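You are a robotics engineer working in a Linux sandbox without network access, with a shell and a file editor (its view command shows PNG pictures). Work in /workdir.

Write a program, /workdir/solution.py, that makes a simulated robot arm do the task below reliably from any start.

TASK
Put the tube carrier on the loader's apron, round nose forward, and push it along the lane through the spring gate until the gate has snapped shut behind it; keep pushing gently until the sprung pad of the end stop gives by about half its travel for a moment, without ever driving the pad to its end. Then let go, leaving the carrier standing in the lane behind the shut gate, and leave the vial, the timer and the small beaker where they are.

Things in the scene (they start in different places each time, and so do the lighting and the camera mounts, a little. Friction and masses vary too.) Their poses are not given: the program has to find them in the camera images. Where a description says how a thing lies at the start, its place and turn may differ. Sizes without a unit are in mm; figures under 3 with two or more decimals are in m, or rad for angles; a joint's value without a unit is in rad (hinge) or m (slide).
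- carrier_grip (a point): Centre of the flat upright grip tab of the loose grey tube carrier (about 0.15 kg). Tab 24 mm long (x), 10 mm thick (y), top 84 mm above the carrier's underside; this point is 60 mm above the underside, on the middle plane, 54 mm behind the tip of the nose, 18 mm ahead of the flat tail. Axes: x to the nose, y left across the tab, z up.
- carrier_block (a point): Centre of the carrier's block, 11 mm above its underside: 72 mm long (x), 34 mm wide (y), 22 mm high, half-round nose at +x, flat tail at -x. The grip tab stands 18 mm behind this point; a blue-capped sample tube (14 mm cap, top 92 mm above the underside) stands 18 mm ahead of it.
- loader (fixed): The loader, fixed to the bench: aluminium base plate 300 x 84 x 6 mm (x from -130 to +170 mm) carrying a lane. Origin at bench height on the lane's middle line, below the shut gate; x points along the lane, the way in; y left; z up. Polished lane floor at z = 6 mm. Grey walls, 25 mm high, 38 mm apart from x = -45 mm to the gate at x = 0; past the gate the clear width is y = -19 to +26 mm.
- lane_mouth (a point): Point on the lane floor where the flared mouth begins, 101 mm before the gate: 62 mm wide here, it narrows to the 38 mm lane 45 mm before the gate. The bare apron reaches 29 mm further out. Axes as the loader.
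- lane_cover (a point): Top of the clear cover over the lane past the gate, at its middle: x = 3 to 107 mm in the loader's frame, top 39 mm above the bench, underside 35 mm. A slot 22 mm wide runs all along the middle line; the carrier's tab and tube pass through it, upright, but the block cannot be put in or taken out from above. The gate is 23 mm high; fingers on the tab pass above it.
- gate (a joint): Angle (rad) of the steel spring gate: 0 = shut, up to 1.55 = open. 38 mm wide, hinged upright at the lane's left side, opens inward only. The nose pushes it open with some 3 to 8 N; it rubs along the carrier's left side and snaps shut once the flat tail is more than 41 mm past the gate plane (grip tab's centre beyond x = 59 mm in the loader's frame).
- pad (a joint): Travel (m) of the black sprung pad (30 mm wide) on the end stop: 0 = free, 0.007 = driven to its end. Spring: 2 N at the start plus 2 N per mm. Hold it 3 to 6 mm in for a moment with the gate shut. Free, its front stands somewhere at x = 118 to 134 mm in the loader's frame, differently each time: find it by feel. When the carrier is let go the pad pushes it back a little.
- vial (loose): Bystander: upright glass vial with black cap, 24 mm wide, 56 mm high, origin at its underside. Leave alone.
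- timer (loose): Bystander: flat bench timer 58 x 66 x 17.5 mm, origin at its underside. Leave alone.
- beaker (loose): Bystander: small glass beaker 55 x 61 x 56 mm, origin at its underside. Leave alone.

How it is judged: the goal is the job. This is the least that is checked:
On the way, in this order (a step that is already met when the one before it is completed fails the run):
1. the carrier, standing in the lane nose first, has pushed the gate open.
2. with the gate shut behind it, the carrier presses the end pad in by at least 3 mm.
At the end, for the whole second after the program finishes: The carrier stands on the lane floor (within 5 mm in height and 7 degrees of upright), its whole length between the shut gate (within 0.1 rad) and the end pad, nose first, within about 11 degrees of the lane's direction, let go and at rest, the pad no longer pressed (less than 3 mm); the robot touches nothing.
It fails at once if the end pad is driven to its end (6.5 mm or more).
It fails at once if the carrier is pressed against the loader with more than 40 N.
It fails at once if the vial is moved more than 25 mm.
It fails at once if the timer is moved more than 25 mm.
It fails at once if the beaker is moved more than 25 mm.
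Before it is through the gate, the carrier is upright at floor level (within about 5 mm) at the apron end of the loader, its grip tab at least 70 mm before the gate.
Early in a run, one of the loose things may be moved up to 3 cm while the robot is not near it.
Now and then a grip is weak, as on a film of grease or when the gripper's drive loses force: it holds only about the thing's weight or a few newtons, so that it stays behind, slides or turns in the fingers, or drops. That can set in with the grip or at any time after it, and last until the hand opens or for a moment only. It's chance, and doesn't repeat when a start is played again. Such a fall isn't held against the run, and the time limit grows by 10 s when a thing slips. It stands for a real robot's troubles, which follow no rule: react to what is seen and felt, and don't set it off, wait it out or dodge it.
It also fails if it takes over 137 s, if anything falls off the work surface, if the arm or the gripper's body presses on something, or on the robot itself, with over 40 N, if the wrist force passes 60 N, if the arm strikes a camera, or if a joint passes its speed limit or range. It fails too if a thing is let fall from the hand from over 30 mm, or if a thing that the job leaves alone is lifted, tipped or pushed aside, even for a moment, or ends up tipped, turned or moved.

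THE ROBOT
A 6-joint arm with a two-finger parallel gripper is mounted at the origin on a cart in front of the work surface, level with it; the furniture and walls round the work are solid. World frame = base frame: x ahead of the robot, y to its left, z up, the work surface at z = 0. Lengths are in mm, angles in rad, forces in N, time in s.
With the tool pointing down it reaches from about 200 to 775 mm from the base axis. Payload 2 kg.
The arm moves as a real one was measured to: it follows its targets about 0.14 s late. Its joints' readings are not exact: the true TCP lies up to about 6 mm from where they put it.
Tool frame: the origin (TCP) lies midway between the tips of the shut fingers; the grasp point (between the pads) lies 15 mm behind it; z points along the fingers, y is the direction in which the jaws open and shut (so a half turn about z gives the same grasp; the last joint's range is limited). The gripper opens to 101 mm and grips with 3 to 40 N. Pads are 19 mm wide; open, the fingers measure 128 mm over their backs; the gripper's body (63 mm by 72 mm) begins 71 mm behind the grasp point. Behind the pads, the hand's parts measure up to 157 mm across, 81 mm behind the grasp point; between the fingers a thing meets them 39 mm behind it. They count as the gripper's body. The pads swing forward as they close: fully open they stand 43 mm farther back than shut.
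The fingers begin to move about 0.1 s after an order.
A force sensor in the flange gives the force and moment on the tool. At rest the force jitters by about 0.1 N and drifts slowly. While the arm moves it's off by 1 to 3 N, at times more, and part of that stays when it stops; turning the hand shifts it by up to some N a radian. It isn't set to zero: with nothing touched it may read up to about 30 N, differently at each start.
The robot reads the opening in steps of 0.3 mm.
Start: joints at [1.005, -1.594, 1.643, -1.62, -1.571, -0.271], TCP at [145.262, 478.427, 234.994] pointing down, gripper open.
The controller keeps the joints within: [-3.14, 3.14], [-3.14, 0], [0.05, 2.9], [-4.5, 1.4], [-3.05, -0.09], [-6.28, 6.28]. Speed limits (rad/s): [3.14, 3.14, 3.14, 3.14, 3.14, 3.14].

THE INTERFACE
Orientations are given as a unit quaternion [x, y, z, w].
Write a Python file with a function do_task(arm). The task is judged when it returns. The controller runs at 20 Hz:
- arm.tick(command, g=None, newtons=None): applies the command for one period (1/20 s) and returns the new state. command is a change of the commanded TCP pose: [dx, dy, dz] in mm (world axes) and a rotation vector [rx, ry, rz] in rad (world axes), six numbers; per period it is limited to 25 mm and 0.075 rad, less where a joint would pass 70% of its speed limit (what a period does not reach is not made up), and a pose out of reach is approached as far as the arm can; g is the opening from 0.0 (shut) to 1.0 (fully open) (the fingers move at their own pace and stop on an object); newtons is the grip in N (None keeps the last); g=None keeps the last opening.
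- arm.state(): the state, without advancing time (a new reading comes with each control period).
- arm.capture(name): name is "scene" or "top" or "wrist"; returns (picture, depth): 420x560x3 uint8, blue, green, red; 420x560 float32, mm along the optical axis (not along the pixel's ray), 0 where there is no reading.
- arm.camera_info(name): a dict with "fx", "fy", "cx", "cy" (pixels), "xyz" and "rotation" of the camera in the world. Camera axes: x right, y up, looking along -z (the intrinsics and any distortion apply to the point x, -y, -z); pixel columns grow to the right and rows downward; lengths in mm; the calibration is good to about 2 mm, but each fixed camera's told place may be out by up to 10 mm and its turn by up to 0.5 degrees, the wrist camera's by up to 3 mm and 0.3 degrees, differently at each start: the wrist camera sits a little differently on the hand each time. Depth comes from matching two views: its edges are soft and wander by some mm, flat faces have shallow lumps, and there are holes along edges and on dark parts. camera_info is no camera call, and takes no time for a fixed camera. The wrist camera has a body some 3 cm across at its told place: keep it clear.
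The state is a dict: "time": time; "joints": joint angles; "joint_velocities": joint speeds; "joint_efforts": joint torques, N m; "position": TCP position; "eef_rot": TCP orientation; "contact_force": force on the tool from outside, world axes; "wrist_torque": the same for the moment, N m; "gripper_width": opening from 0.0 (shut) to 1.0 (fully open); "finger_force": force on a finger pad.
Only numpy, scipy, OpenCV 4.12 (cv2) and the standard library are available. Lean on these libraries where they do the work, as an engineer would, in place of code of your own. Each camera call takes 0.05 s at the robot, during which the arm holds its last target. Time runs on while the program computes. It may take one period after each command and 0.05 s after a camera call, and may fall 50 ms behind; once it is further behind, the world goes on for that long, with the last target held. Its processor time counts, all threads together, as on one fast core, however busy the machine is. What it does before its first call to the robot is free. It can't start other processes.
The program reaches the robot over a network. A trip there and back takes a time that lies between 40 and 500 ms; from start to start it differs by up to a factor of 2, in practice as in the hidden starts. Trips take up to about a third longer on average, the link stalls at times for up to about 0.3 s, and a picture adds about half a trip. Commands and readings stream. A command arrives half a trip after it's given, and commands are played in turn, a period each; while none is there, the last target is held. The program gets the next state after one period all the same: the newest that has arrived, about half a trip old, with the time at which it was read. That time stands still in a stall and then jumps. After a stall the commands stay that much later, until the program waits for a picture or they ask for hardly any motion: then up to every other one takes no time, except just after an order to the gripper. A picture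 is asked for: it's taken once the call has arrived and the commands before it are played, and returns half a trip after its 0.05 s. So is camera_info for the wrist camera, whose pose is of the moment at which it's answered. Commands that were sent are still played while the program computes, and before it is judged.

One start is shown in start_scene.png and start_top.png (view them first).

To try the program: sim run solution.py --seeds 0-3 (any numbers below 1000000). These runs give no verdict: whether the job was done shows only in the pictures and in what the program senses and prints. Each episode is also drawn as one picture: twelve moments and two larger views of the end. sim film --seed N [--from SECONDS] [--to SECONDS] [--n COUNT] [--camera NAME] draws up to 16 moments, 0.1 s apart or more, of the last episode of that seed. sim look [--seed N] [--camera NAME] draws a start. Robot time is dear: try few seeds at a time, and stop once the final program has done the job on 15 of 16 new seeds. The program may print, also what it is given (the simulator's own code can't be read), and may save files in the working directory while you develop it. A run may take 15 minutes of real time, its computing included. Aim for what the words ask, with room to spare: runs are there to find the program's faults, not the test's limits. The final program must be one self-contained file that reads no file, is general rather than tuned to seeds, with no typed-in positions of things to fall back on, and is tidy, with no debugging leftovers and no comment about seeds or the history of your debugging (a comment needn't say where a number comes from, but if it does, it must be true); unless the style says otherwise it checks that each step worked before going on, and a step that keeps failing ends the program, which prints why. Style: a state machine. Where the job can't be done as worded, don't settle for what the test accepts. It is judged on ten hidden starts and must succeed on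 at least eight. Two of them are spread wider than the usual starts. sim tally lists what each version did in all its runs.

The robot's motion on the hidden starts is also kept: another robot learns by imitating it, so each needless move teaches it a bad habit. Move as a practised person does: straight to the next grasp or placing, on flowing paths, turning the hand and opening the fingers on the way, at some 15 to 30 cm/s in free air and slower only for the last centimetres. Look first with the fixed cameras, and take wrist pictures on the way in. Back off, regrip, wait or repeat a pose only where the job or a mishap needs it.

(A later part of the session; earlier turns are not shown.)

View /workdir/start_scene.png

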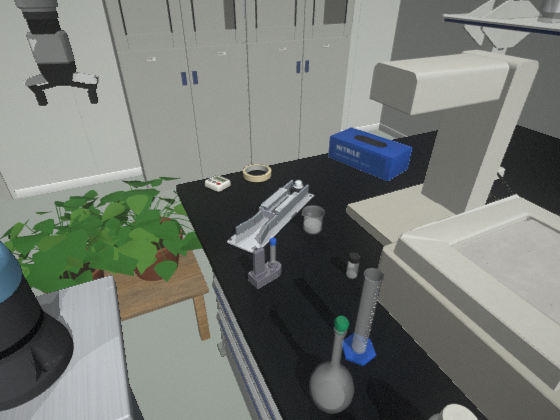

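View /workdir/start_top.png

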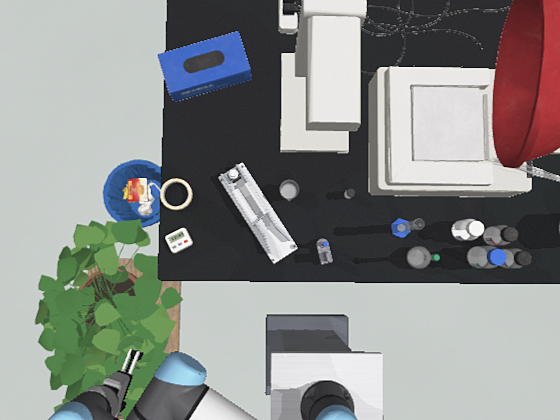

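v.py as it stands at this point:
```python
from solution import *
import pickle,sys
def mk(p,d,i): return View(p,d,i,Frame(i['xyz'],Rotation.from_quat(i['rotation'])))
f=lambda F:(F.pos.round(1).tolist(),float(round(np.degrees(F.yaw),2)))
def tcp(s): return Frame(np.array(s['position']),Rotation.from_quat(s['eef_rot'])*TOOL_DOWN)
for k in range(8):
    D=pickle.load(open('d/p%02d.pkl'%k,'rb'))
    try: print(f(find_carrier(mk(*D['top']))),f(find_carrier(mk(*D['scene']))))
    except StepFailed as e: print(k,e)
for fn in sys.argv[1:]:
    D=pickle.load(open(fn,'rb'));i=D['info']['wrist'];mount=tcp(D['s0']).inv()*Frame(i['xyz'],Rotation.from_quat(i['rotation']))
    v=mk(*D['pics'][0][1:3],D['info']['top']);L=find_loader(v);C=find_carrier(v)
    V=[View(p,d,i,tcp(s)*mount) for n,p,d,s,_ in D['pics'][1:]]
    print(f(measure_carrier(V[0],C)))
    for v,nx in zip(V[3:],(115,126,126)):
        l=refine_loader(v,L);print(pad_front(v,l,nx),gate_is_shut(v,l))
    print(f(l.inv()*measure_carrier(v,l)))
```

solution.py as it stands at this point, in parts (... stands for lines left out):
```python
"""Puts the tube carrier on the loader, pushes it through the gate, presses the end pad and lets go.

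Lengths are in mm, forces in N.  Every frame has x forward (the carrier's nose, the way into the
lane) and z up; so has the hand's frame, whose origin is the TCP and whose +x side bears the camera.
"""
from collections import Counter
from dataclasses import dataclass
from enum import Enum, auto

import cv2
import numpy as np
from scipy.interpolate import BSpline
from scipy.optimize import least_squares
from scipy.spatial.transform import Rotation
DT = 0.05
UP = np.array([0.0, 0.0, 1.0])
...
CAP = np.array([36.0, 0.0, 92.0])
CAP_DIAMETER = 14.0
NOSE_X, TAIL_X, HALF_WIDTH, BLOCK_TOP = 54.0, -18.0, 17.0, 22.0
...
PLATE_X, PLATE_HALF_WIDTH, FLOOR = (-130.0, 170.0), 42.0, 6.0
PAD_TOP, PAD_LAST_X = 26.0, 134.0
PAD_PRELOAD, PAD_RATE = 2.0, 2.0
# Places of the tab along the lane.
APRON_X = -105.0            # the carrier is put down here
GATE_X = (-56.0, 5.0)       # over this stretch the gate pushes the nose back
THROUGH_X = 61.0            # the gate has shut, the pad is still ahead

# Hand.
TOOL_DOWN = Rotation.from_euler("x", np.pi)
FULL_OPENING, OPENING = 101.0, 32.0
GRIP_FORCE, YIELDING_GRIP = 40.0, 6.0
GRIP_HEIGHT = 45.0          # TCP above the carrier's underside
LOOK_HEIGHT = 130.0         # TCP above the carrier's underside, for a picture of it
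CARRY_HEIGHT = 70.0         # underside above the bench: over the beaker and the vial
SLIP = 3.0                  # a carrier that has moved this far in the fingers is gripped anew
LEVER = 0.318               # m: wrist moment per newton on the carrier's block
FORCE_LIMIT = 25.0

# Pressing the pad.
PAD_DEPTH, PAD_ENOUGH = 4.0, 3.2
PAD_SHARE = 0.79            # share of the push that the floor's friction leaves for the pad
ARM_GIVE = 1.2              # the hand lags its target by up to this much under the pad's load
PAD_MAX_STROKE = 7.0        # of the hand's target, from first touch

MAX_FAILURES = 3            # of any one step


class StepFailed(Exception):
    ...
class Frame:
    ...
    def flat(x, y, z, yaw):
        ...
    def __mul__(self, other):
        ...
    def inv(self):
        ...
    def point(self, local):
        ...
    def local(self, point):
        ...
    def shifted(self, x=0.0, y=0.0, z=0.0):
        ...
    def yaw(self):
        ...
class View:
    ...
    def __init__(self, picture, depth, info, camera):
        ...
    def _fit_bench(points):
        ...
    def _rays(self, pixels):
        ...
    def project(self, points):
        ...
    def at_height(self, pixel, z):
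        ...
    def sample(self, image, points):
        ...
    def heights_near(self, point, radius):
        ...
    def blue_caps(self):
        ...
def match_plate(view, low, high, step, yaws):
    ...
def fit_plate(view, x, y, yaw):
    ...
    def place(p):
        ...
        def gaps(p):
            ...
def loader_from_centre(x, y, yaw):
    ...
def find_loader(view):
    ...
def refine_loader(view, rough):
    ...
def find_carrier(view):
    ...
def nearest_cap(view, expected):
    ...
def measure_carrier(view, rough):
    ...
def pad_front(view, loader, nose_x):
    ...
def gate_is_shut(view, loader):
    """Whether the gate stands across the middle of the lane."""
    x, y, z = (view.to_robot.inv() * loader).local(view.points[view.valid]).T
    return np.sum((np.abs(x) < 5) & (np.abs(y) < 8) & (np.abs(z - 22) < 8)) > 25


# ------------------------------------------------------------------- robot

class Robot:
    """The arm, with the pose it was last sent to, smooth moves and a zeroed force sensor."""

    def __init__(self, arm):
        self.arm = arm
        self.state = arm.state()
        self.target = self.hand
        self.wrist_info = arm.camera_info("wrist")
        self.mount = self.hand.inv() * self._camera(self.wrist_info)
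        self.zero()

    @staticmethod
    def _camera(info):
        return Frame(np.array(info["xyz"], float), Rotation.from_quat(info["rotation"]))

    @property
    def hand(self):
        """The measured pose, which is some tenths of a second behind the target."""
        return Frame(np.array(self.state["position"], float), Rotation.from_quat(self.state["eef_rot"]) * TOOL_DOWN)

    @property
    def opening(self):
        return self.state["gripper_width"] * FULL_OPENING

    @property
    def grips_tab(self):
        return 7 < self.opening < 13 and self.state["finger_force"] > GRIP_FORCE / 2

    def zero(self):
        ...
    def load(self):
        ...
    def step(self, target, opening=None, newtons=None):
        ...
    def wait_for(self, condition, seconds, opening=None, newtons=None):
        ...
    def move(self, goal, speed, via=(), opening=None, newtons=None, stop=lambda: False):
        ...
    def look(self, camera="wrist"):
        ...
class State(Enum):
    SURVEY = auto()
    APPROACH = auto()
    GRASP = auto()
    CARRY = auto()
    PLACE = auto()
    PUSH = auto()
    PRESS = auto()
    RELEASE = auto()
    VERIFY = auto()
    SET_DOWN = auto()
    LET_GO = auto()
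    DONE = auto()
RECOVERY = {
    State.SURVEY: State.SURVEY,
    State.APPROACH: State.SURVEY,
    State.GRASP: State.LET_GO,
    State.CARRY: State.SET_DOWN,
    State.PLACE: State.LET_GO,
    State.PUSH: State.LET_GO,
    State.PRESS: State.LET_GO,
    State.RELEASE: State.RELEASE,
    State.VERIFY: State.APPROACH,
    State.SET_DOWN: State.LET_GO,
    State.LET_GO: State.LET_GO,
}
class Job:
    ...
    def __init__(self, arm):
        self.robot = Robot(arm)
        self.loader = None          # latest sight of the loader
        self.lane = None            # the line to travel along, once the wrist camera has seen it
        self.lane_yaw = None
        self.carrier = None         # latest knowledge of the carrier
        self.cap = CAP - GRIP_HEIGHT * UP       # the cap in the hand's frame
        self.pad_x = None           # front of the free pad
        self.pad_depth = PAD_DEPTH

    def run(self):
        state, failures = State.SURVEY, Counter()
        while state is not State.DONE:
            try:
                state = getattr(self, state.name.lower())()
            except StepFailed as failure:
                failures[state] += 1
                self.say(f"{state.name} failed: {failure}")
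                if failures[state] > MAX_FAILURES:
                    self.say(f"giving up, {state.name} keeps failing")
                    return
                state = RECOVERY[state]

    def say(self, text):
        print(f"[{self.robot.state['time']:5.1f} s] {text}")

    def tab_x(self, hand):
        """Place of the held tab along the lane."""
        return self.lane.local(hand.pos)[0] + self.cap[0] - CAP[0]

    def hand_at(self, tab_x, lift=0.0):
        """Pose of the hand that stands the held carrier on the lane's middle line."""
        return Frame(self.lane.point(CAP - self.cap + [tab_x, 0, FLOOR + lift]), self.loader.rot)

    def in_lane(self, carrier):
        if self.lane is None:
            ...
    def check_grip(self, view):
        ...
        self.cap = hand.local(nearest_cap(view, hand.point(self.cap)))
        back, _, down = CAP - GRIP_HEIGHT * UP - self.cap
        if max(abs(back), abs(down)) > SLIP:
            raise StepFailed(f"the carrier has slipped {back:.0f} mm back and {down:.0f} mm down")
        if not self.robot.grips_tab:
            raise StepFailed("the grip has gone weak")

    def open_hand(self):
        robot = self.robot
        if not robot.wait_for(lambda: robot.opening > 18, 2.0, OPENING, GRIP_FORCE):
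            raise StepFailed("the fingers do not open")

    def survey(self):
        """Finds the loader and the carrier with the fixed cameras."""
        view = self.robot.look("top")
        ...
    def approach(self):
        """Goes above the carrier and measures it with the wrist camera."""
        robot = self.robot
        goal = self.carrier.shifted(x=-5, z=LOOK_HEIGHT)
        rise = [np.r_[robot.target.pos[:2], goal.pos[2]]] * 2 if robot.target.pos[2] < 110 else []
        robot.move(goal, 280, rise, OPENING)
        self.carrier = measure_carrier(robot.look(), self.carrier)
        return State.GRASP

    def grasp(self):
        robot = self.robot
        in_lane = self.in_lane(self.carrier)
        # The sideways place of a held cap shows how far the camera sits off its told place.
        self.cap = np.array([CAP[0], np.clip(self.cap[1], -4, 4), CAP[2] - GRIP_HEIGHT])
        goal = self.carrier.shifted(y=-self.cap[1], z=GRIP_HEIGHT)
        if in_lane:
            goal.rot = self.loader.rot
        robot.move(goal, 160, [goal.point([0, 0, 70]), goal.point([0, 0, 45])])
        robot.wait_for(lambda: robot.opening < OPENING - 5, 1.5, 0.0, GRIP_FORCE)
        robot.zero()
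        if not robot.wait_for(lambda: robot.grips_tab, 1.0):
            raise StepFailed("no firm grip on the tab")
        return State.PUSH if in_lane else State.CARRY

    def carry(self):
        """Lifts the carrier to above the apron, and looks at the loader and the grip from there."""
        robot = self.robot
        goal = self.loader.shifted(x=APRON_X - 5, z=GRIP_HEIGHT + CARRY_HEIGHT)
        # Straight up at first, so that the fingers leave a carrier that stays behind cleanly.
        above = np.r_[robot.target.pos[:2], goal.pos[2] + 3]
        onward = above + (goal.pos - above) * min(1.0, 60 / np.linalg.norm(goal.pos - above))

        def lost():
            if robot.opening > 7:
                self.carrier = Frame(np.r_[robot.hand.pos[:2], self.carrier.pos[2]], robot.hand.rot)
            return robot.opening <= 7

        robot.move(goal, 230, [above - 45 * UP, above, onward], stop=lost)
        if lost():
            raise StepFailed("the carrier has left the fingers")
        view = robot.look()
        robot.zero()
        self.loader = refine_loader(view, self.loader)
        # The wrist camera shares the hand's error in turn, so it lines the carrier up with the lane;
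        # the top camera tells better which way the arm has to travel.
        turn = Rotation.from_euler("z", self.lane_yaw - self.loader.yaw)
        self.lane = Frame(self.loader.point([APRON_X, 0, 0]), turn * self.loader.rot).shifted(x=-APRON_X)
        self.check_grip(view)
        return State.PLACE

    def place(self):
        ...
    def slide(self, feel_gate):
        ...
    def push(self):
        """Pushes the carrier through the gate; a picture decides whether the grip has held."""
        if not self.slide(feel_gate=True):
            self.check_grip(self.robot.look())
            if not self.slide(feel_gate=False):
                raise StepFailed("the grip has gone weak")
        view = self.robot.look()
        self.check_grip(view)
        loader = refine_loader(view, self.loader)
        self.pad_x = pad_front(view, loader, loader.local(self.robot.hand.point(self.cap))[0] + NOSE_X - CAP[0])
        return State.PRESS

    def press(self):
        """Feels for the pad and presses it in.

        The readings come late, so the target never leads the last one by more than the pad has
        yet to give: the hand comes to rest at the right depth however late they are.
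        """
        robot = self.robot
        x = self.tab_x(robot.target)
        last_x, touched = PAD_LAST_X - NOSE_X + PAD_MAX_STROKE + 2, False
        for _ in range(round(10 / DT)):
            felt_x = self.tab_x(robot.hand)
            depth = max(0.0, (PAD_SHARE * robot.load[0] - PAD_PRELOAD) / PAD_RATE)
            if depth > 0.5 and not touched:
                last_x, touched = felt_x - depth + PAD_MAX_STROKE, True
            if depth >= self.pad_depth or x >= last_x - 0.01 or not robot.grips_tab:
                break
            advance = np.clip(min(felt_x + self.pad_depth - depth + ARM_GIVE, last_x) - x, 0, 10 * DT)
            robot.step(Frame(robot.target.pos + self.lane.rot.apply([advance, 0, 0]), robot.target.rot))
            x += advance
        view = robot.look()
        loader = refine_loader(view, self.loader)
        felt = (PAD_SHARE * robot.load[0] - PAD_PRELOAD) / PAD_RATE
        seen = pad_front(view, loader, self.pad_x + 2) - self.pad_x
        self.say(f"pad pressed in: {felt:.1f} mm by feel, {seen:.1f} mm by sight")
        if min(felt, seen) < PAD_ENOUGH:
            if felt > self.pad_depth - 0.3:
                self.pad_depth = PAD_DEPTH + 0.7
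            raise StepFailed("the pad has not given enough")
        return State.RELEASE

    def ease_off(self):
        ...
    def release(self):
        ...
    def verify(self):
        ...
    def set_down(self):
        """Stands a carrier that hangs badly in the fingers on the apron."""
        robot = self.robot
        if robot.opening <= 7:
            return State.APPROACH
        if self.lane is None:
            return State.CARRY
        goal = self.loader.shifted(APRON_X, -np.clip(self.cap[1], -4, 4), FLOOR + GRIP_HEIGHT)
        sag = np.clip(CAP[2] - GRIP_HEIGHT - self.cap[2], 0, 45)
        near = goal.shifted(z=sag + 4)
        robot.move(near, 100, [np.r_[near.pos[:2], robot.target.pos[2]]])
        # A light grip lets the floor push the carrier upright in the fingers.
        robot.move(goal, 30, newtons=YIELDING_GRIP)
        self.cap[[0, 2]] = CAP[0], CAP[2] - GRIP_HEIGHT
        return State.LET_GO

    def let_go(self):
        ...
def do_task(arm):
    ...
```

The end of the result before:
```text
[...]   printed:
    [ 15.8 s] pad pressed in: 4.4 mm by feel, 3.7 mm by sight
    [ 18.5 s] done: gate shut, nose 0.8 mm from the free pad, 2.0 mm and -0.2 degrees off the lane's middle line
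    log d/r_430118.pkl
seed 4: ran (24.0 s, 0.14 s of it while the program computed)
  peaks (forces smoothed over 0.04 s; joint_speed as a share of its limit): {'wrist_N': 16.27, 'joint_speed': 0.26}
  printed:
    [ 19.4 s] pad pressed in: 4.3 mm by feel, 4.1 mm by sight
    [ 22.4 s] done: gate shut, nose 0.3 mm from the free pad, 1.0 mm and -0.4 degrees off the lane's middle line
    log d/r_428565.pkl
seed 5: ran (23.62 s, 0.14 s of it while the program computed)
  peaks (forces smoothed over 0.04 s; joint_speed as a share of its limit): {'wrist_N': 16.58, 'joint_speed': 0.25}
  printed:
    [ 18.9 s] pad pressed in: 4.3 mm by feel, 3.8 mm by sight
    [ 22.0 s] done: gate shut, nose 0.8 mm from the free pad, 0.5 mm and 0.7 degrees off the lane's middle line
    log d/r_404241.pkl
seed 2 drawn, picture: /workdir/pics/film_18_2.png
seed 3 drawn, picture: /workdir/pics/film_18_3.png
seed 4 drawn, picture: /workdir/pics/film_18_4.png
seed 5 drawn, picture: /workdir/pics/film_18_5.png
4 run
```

```bash
cd /workdir; python3 plot.py d/r_415333.pkl d/r_428565.pkl
cat > pics.py <<'E'
import pickle,cv2,numpy as np,sys
P=[cv2.putText(p[1][:,120:440].copy(),'%s %.1f'%(p[0],p[3]['time']),(5,410),0,.6,(0,255,255),2) for f in sys.argv[1:] for p in pickle.load(open(f,'rb'))['pics'][1:]]
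while len(P)%6:P.append(P[0]*0)
cv2.imwrite('d/o0.png',np.vstack([np.hstack(P[k:k+6]) for k in range(0,len(P),6)]))
E
python3 pics.py d/r_415333.pkl
```

View /workdir/d/o.png

View /workdir/d/o0.png

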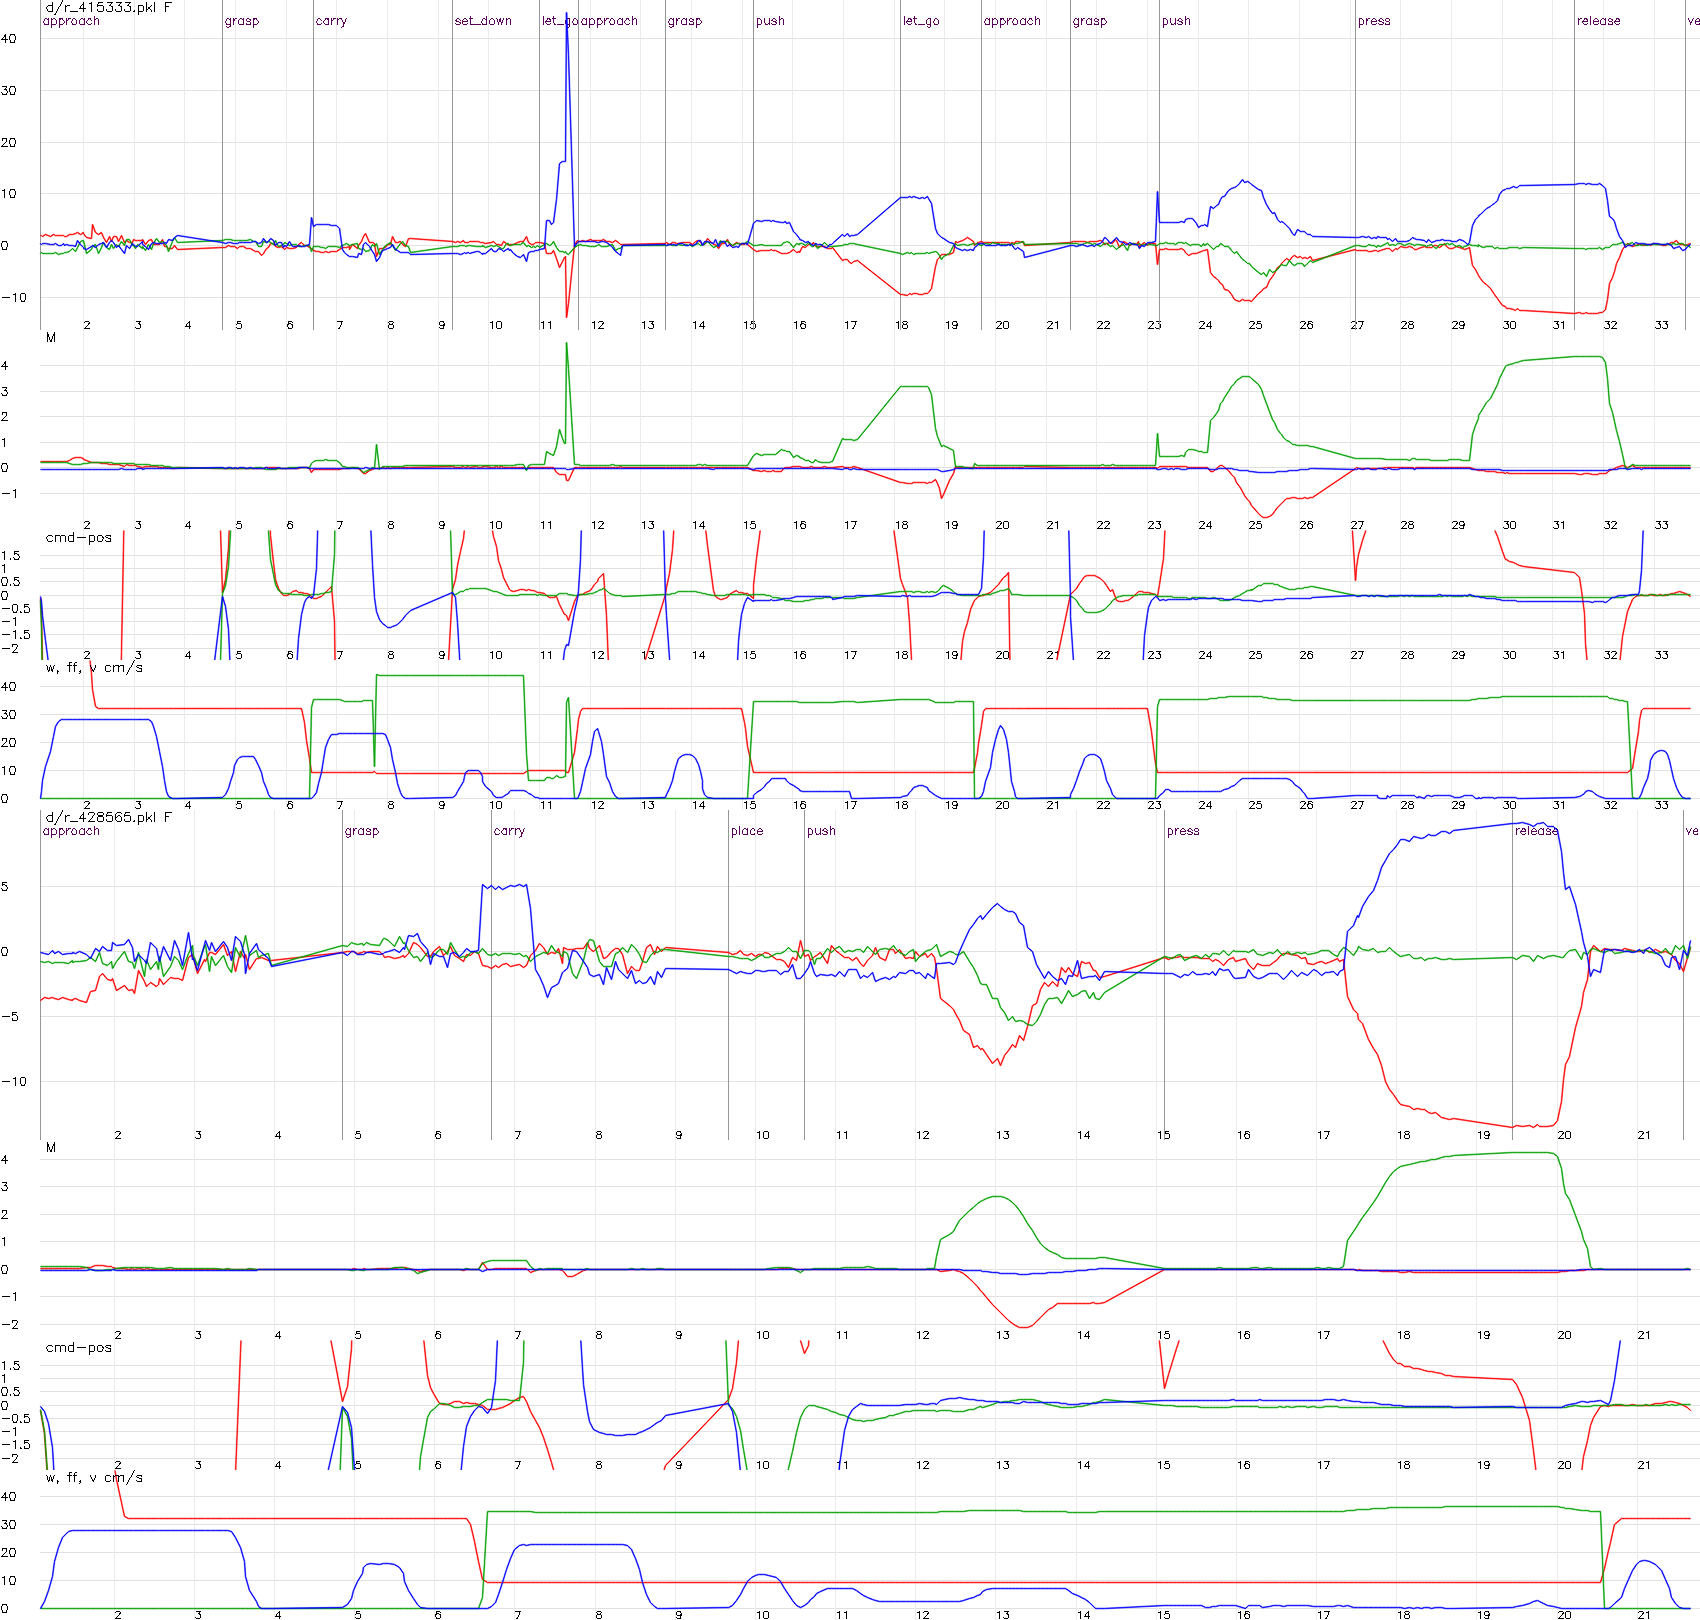

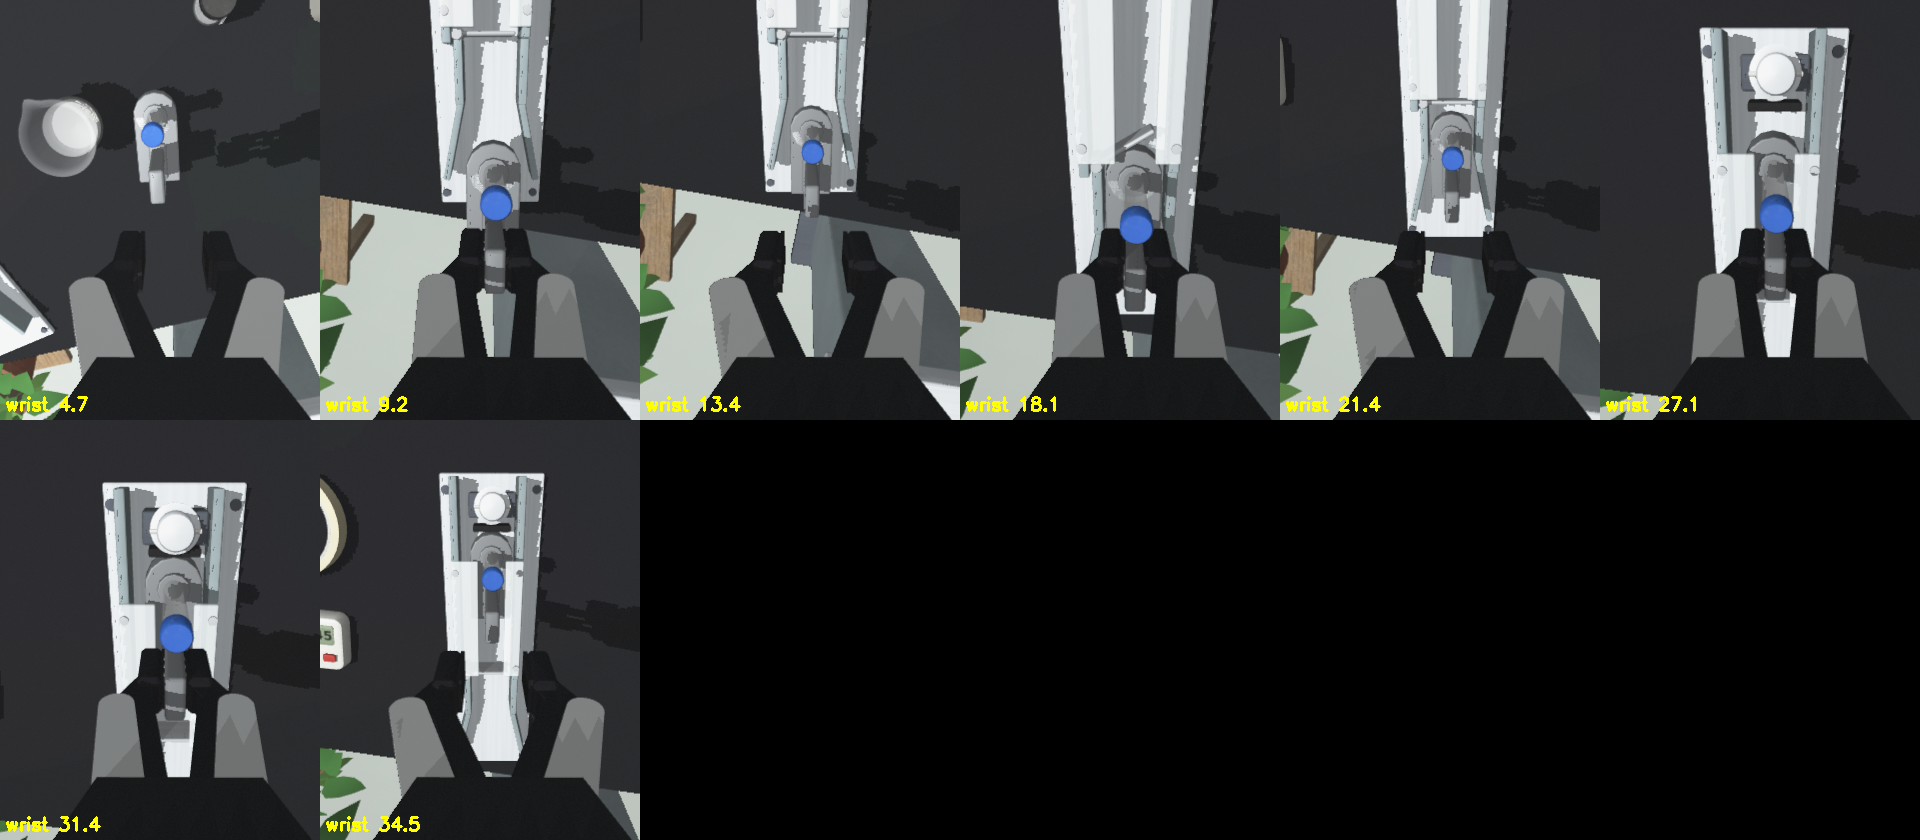

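```bash
cd /workdir; cat > ed.py <<'E'
def edit(*pairs):
    s=open('solution.py').read()
    for a,b in pairs:
        assert s.count(a)==1,(s.count(a),a)
        s=s.replace(a,b)
    open('solution.py','w').write(s)
E
python3 - <<'E'
from ed import edit
edit(("101.0, 32.0","101.0, 26.0"),("40.0, 6.0\n","40.0, 5.0\n"),
("PAD_DEPTH, PAD_ENOUGH = 4.0, 3.2\nPAD_SHARE = 0.79 ","PAD_DEPTH, PAD_ENOUGH = 4.0, 3.3\nPAD_SHARE = 0.75 "),
("robot.opening > 18, 2.0, OPENING, GRIP_FORCE)","robot.opening > 16, 2.0, OPENING)"),
('''        robot.wait_for(lambda: robot.opening < OPENING - 5, 1.5, 0.0, GRIP_FORCE)
        robot.zero()
        if not robot.wait_for(lambda: robot.grips_tab, 1.0):
''','''
        def gripped():
            if robot.opening > OPENING - 3:
                robot.zero()
            return robot.grips_tab

        if not robot.wait_for(gripped, 1.8, 0.0, GRIP_FORCE):
'''),
('''        goal = self.loader.shifted(x=APRON_X - 5, z=GRIP_HEIGHT + CARRY_HEIGHT)
''','''        goal = self.loader.shifted(x=APRON_X - 5)
        goal.pos[2] = self.carrier.pos[2] + GRIP_HEIGHT + CARRY_HEIGHT
'''),
('''            if robot.opening > 7:
''','''            if not robot.empty:
'''),("return robot.opening <= 7\n","return robot.empty\n"),("if robot.opening <= 7:","if robot.empty:"),
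('''    @property
    def grips_tab(self):
        return 7 < self.opening < 13 and''','''    @property
    def empty(self):
        return self.opening < 7

    @property
    def grips_tab(self):
        return not self.empty and self.opening < 13 and'''),
('''        robot = self.robot
        goal = self.hand_at(APRON_X, lift=-0.4)
        robot.move(goal, 130, [goal.point([0, 0, 50]), goal.point([0, 0, 30])])
        if not robot.grips_tab:
            raise StepFailed("the grip has gone weak")
        return State.PUSH
''','''        """Lowers the carrier into the lane's mouth until the floor takes its weight."""
        robot = self.robot
        goal = self.hand_at(APRON_X)
        robot.move(goal, 130, [goal.point([0, 0, 50]), goal.point([0, 0, 30])], stop=lambda: robot.empty)
        lift = 0.0
        for _ in range(round(3 / DT)):
            if not robot.grips_tab:
                raise StepFailed("the grip has gone weak")
            felt_lift = goal.local(robot.hand.pos)[2]
            if felt_lift < 1.5 and robot.load[2] > 2.5:
                robot.step(goal.shifted(z=felt_lift - 0.1))
                return State.PUSH
            lift = np.clip(min(felt_lift, 0) - 0.8, lift - 2 * DT, lift)
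            robot.step(goal.shifted(z=lift))
        raise StepFailed("the apron was not felt")
'''),
('''    def hand_at(self, tab_x, lift=0.0):''','''    def hand_at(self, tab_x):'''),("FLOOR + lift]","FLOOR]"),
('''        return State.PRESS

''','''        self.pad_depth = PAD_DEPTH
        return State.PRESS

'''),
("PAD_LAST_X - NOSE_X + PAD_MAX_STROKE + 2, False","self.pad_x - NOSE_X + PAD_MAX_STROKE + 3, False"),
("max(0.0, (PAD_SHARE * robot.load[0] - PAD_PRELOAD) / PAD_RATE)","self.felt_depth()"),
("felt = (PAD_SHARE * robot.load[0] - PAD_PRELOAD) / PAD_RATE","felt = self.felt_depth()"),
('''    def open_hand(self):''','''    def felt_depth(self):
        return max(0.0, (PAD_SHARE * self.robot.load[0] - PAD_PRELOAD) / PAD_RATE)

    def open_hand(self):'''),
("if depth >= self.pad_depth or","if depth > self.pad_depth - 0.3 or"),("0, 10 * DT)","0, 7 * DT)"),
('''        if min(felt, seen) < PAD_ENOUGH:
            if felt > self.pad_depth - 0.3:
                self.pad_depth = PAD_DEPTH + 0.7
            raise StepFailed("the pad has not given enough")
        return State.RELEASE
''','''        if min(felt, seen) >= PAD_ENOUGH:
            return State.RELEASE
        self.check_grip(view)
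        if self.pad_depth > PAD_DEPTH:
            raise StepFailed("the pad has not given enough")
        self.pad_depth += 0.7
        return State.PRESS
'''),
('''        goal = self.loader.shifted(APRON_X, -np.clip(self.cap[1], -4, 4), FLOOR + GRIP_HEIGHT)
        sag = np.clip(CAP[2] - GRIP_HEIGHT - self.cap[2], 0, 45)
        near = goal.shifted(z=sag + 4)
        robot.move(near, 100, [np.r_[near.pos[:2], robot.target.pos[2]]])
        # A light grip lets the floor push the carrier upright in the fingers.
        robot.move(goal, 30, newtons=YIELDING_GRIP)
        self.cap[[0, 2]] = CAP[0], CAP[2] - GRIP_HEIGHT
''','''        # Slid or tipped, the carrier's lowest point has sunk about as far as its cap.
        sag = np.clip(CAP[2] - GRIP_HEIGHT - self.cap[2], 0, 45)
        goal = self.loader.shifted(APRON_X, -np.clip(self.cap[1], -4, 4), FLOOR + GRIP_HEIGHT + sag)
        near = goal.shifted(z=8)
        robot.move(near, 100, [np.r_[near.pos[:2], robot.target.pos[2]]], stop=lambda: robot.empty)
        if not robot.empty:
            # A light grip gives way if the floor comes sooner than expected.
            robot.move(goal, 40, newtons=YIELDING_GRIP)
'''),
('''                    self.say(f"giving up, {state.name} keeps failing")
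                    return
''','''                    self.say(f"giving up, {state.name} keeps failing")
                    if state in (State.PUSH, State.PRESS):
                        with suppress(StepFailed):
                            self.release()
                    return
'''),("from dataclasses","from contextlib import suppress\nfrom dataclasses"),
)
E
cat solution.py rec.py > dev.py; sim run dev.py --seeds 6-11 | tee last.txt
```

```text
seed 6: ran (26.82 s, 0.16 s of it while the program computed)
  peaks (forces smoothed over 0.04 s; joint_speed as a share of its limit): {'wrist_N': 17.69, 'joint_speed': 0.25}
  printed:
    [ 22.0 s] pad pressed in: 4.2 mm by feel, 4.5 mm by sight
    [ 25.2 s] done: gate shut, nose 0.6 mm from the free pad, 2.6 mm and 0.6 degrees off the lane's middle line
    log d/r_410252.pkl
seed 7: ran (22.93 s, 0.16 s of it while the program computed)
  peaks (forces smoothed over 0.04 s; joint_speed as a share of its limit): {'wrist_N': 20.47, 'joint_speed': 0.24}
  printed:
    [ 18.5 s] pad pressed in: 4.2 mm by feel, 3.8 mm by sight
    [ 21.4 s] done: gate shut, nose 1.2 mm from the free pad, 2.9 mm and -0.4 degrees off the lane's middle line
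    log d/r_425869.pkl
seed 8: ran (30.22 s, 0.17 s of it while the program computed)
  peaks (forces smoothed over 0.04 s; joint_speed as a share of its limit): {'wrist_N': 16.92, 'joint_speed': 0.24}
  printed:
    [  7.8 s] CARRY failed: the carrier has left the fingers
    [ 25.6 s] pad pressed in: 4.2 mm by feel, 4.4 mm by sight
    [ 28.6 s] done: gate shut, nose 0.7 mm from the free pad, 0.2 mm and -0.2 degrees off the lane's middle line
    log d/r_403024.pkl
seed 9: ran (22.64 s, 0.15 s of it while the program computed)
  peaks (forces smoothed over 0.04 s; joint_speed as a share of its limit): {'wrist_N': 15.21, 'joint_speed': 0.24}
  printed:
    [ 18.5 s] pad pressed in: 4.0 mm by feel, 4.4 mm by sight
    [ 21.1 s] done: gate shut, nose 0.1 mm from the free pad, 0.1 mm and 0.2 degrees off the lane's middle line
    log d/r_404374.pkl
seed 10: ran (26.33 s, 0.15 s of it while the program computed)
  peaks (forces smoothed over 0.04 s; joint_speed as a share of its limit): {'wrist_N': 25.52, 'joint_speed': 0.24}
  printed:
    [ 10.2 s] PUSH failed: the carrier is jammed
    [ 22.1 s] pad pressed in: 4.2 mm by feel, 4.3 mm by sight
    [ 24.8 s] done: gate shut, nose 0.6 mm from the free pad, 2.9 mm and 0.2 degrees off the lane's middle line
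    log d/r_417156.pkl
seed 11: ran (22.47 s, 0.14 s of it while the program computed)
  peaks (forces smoothed over 0.04 s; joint_speed as a share of its limit): {'wrist_N': 17.75, 'joint_speed': 0.27}
  printed:
    [ 18.1 s] pad pressed in: 4.2 mm by feel, 4.2 mm by sight
    [ 20.9 s] done: gate shut, nose 0.3 mm from the free pad, 1.2 mm and 0.4 degrees off the lane's middle line
    log d/r_402977.pkl
seed 6 drawn, picture: /workdir/pics/film_24_6.png
seed 7 drawn, picture: /workdir/pics/film_24_7.png
seed 8 drawn, picture: /workdir/pics/film_24_8.png
seed 9 drawn, picture: /workdir/pics/film_24_9.png
seed 10 drawn, picture: /workdir/pics/film_24_10.png
seed 11 drawn, picture: /workdir/pics/film_24_11.png
6 run
```

```bash
cd /workdir; python3 plot.py d/r_417156.pkl d/r_425869.pkl; python3 pics.py d/r_403024.pkl d/r_417156.pkl
cat > v.py <<'E'
import pickle,sys,numpy as np
for fn in sys.argv[1:]:
    T=pickle.load(open(fn,'rb'))['ticks'];k=[j for j,t in enumerate(T) if t['tag']=='place'];print(fn)
    F0=T[k[0]]['contact_force'][2]
    print(' '.join('%.1f/%.1f/%.0f'%(t['cmd'][2],t['position'][2],t['contact_force'][2]-F0) for t in T[k[0]+18:k[-1]+22]))
E
python3 v.py $(grep -o 'd/r_.*pkl' last.txt)
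```

View /workdir/d/o.png

View /workdir/d/o0.png

```text
d/r_410252.pkl
56.6/110.5/0 56.5/105.2/1 56.4/100.3/0 56.3/96.6/0 56.2/90.9/-0 56.1/86.0/-0 56.0/84.0/0 55.9/78.2/0 55.8/67.8/-0 55.8/63.8/0 55.8/60.8/-0 55.8/58.6/0 55.8/57.5/0 55.8/57.2/0 55.8/56.7/0 55.8/56.4/4 56.3/56.4/5 56.4/56.4/7 56.4/56.4/8 56.4/56.4/9 56.4/56.4/11 56.5/56.3/13 56.5/56.3/14 56.6/56.3/14 56.6/56.3/14 56.7/56.3/14 56.8/56.3/14 56.8/56.4/12 56.9/56.4/6 56.9/56.4/6 56.9/56.4/5 57.0/56.4/4 57.0/56.4/2 57.0/56.4/2 57.0/56.4/2 57.0/56.4/2 57.0/56.4/2 57.0/56.5/1
d/r_425869.pkl
54.1/93.9/1 54.0/87.9/1 53.9/83.8/1 53.8/77.7/0 53.7/71.9/0 53.6/67.5/-0 53.5/61.7/-0 53.4/58.6/-0 53.3/56.5/0 53.3/55.4/-0 53.3/54.6/10 54.5/54.5/11 54.5/54.5/14 54.6/54.5/16 54.6/54.5/17 54.6/54.5/18 54.7/54.5/20 54.8/54.5/21 54.8/54.5/22 54.9/54.5/19 55.0/54.6/7 55.0/54.6/6 55.0/54.6/4 55.1/54.6/3 55.1/54.7/2 55.1/54.6/1 55.1/54.6/1 55.1/54.7/1 55.1/54.7/1 55.1/54.8/1 55.1/54.8/-0 55.1/54.8/-0 55.1/54.8/-0
d/r_403024.pkl
55.2/107.2/1 55.1/102.4/1 55.0/92.2/0 54.9/89.2/0 54.8/87.3/-0 54.7/81.4/0 54.6/70.3/0 54.5/66.3/0 54.4/60.7/0 54.4/58.3/0 54.4/58.0/-0 54.4/56.6/0 54.4/55.9/-0 54.4/55.4/0 54.4/55.2/6 55.1/55.2/8 55.1/55.2/10 55.2/55.1/10 55.2/55.1/12 55.2/55.1/13 55.3/55.1/14 55.3/55.1/14 55.4/55.1/14 55.5/55.1/14 55.5/55.1/14 55.6/55.1/12 55.7/55.2/6 55.7/55.2/5 55.7/55.2/4 55.8/55.2/3 55.8/55.3/3 55.8/55.2/1 55.8/55.2/1 55.9/55.3/1 55.9/55.3/1 55.9/55.3/1 55.9/55.5/1
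d/r_404374.pkl
57.7/87.2/0 57.6/79.2/0 57.5/72.7/-1 57.4/70.2/-1 57.3/65.3/-1 57.2/61.8/-1 57.1/59.7/-1 57.0/58.9/-0 57.0/58.2/0 57.0/57.8/0 57.0/57.6/1 56.9/57.4/0 56.8/57.4/0 56.7/57.2/0 56.6/57.1/0 56.5/57.0/0 56.4/56.9/0 56.3/56.9/0 56.2/56.9/0 56.1/56.8/0 56.0/56.7/1 55.9/56.7/2 55.9/56.6/4 56.5/56.6/5 56.5/56.6/6 56.6/56.6/9 56.6/56.6/10 56.6/56.5/12 56.7/56.5/12 56.8/56.5/14 56.8/56.6/8 56.9/56.6/7 57.0/56.6/4 57.0/56.6/4 57.1/56.6/3 57.1/56.6/1 57.2/56.6/1 57.2/56.6/1 57.2/56.7/-1 57.2/56.8/-0 57.3/56.8/0 57.3/56.8/-0 57.3/56.9/0 57.3/56.9/0 57.3/57.0/-0
d/r_417156.pkl
51.5/91.3/-1 51.4/83.5/-1 51.3/78.6/0 51.2/71.9/-1 51.1/66.5/-1 51.0/60.5/-1 50.9/58.6/-1 50.8/55.6/-1 50.7/53.7/-0 50.7/52.5/-0 50.7/52.2/12 52.1/52.2/16 52.1/52.1/19 52.2/52.1/21 52.3/52.1/23 52.3/52.1/24 52.4/52.1/26 52.1/52.1/27 52.1/52.1/27 52.1/52.1/25 52.1/52.3/5 52.1/52.3/4 52.1/52.3/6 52.1/52.3/3 52.1/52.3/2 52.1/52.4/2 52.1/52.3/4 52.1/52.3/1 52.1/52.1/2 52.3/52.1/2 53.5/52.1/2 56.3/52.1/2 61.5/52.1/2
d/r_402977.pkl
53.7/90.2/1 53.6/85.3/1 53.5/79.3/1 53.4/73.5/1 53.3/67.3/0 53.2/63.5/0 53.1/59.8/-1 53.0/56.8/-0 52.9/55.1/-0 52.9/54.5/-0 52.9/54.0/0 52.9/53.7/-0 52.9/53.6/6 53.5/53.6/8 53.5/53.6/10 53.6/53.6/11 53.6/53.6/12 53.6/53.5/13 53.7/53.5/15 53.7/53.5/15 53.8/53.5/15 53.9/53.5/15 53.9/53.6/8 54.0/53.6/6 54.0/53.6/4 54.0/53.6/4 54.1/53.6/3 54.1/53.6/2 54.1/53.7/1 54.1/53.7/1 54.1/53.7/0 54.2/53.8/-0 54.2/53.8/-1 54.2/53.9/-0 54.2/53.9/0
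```

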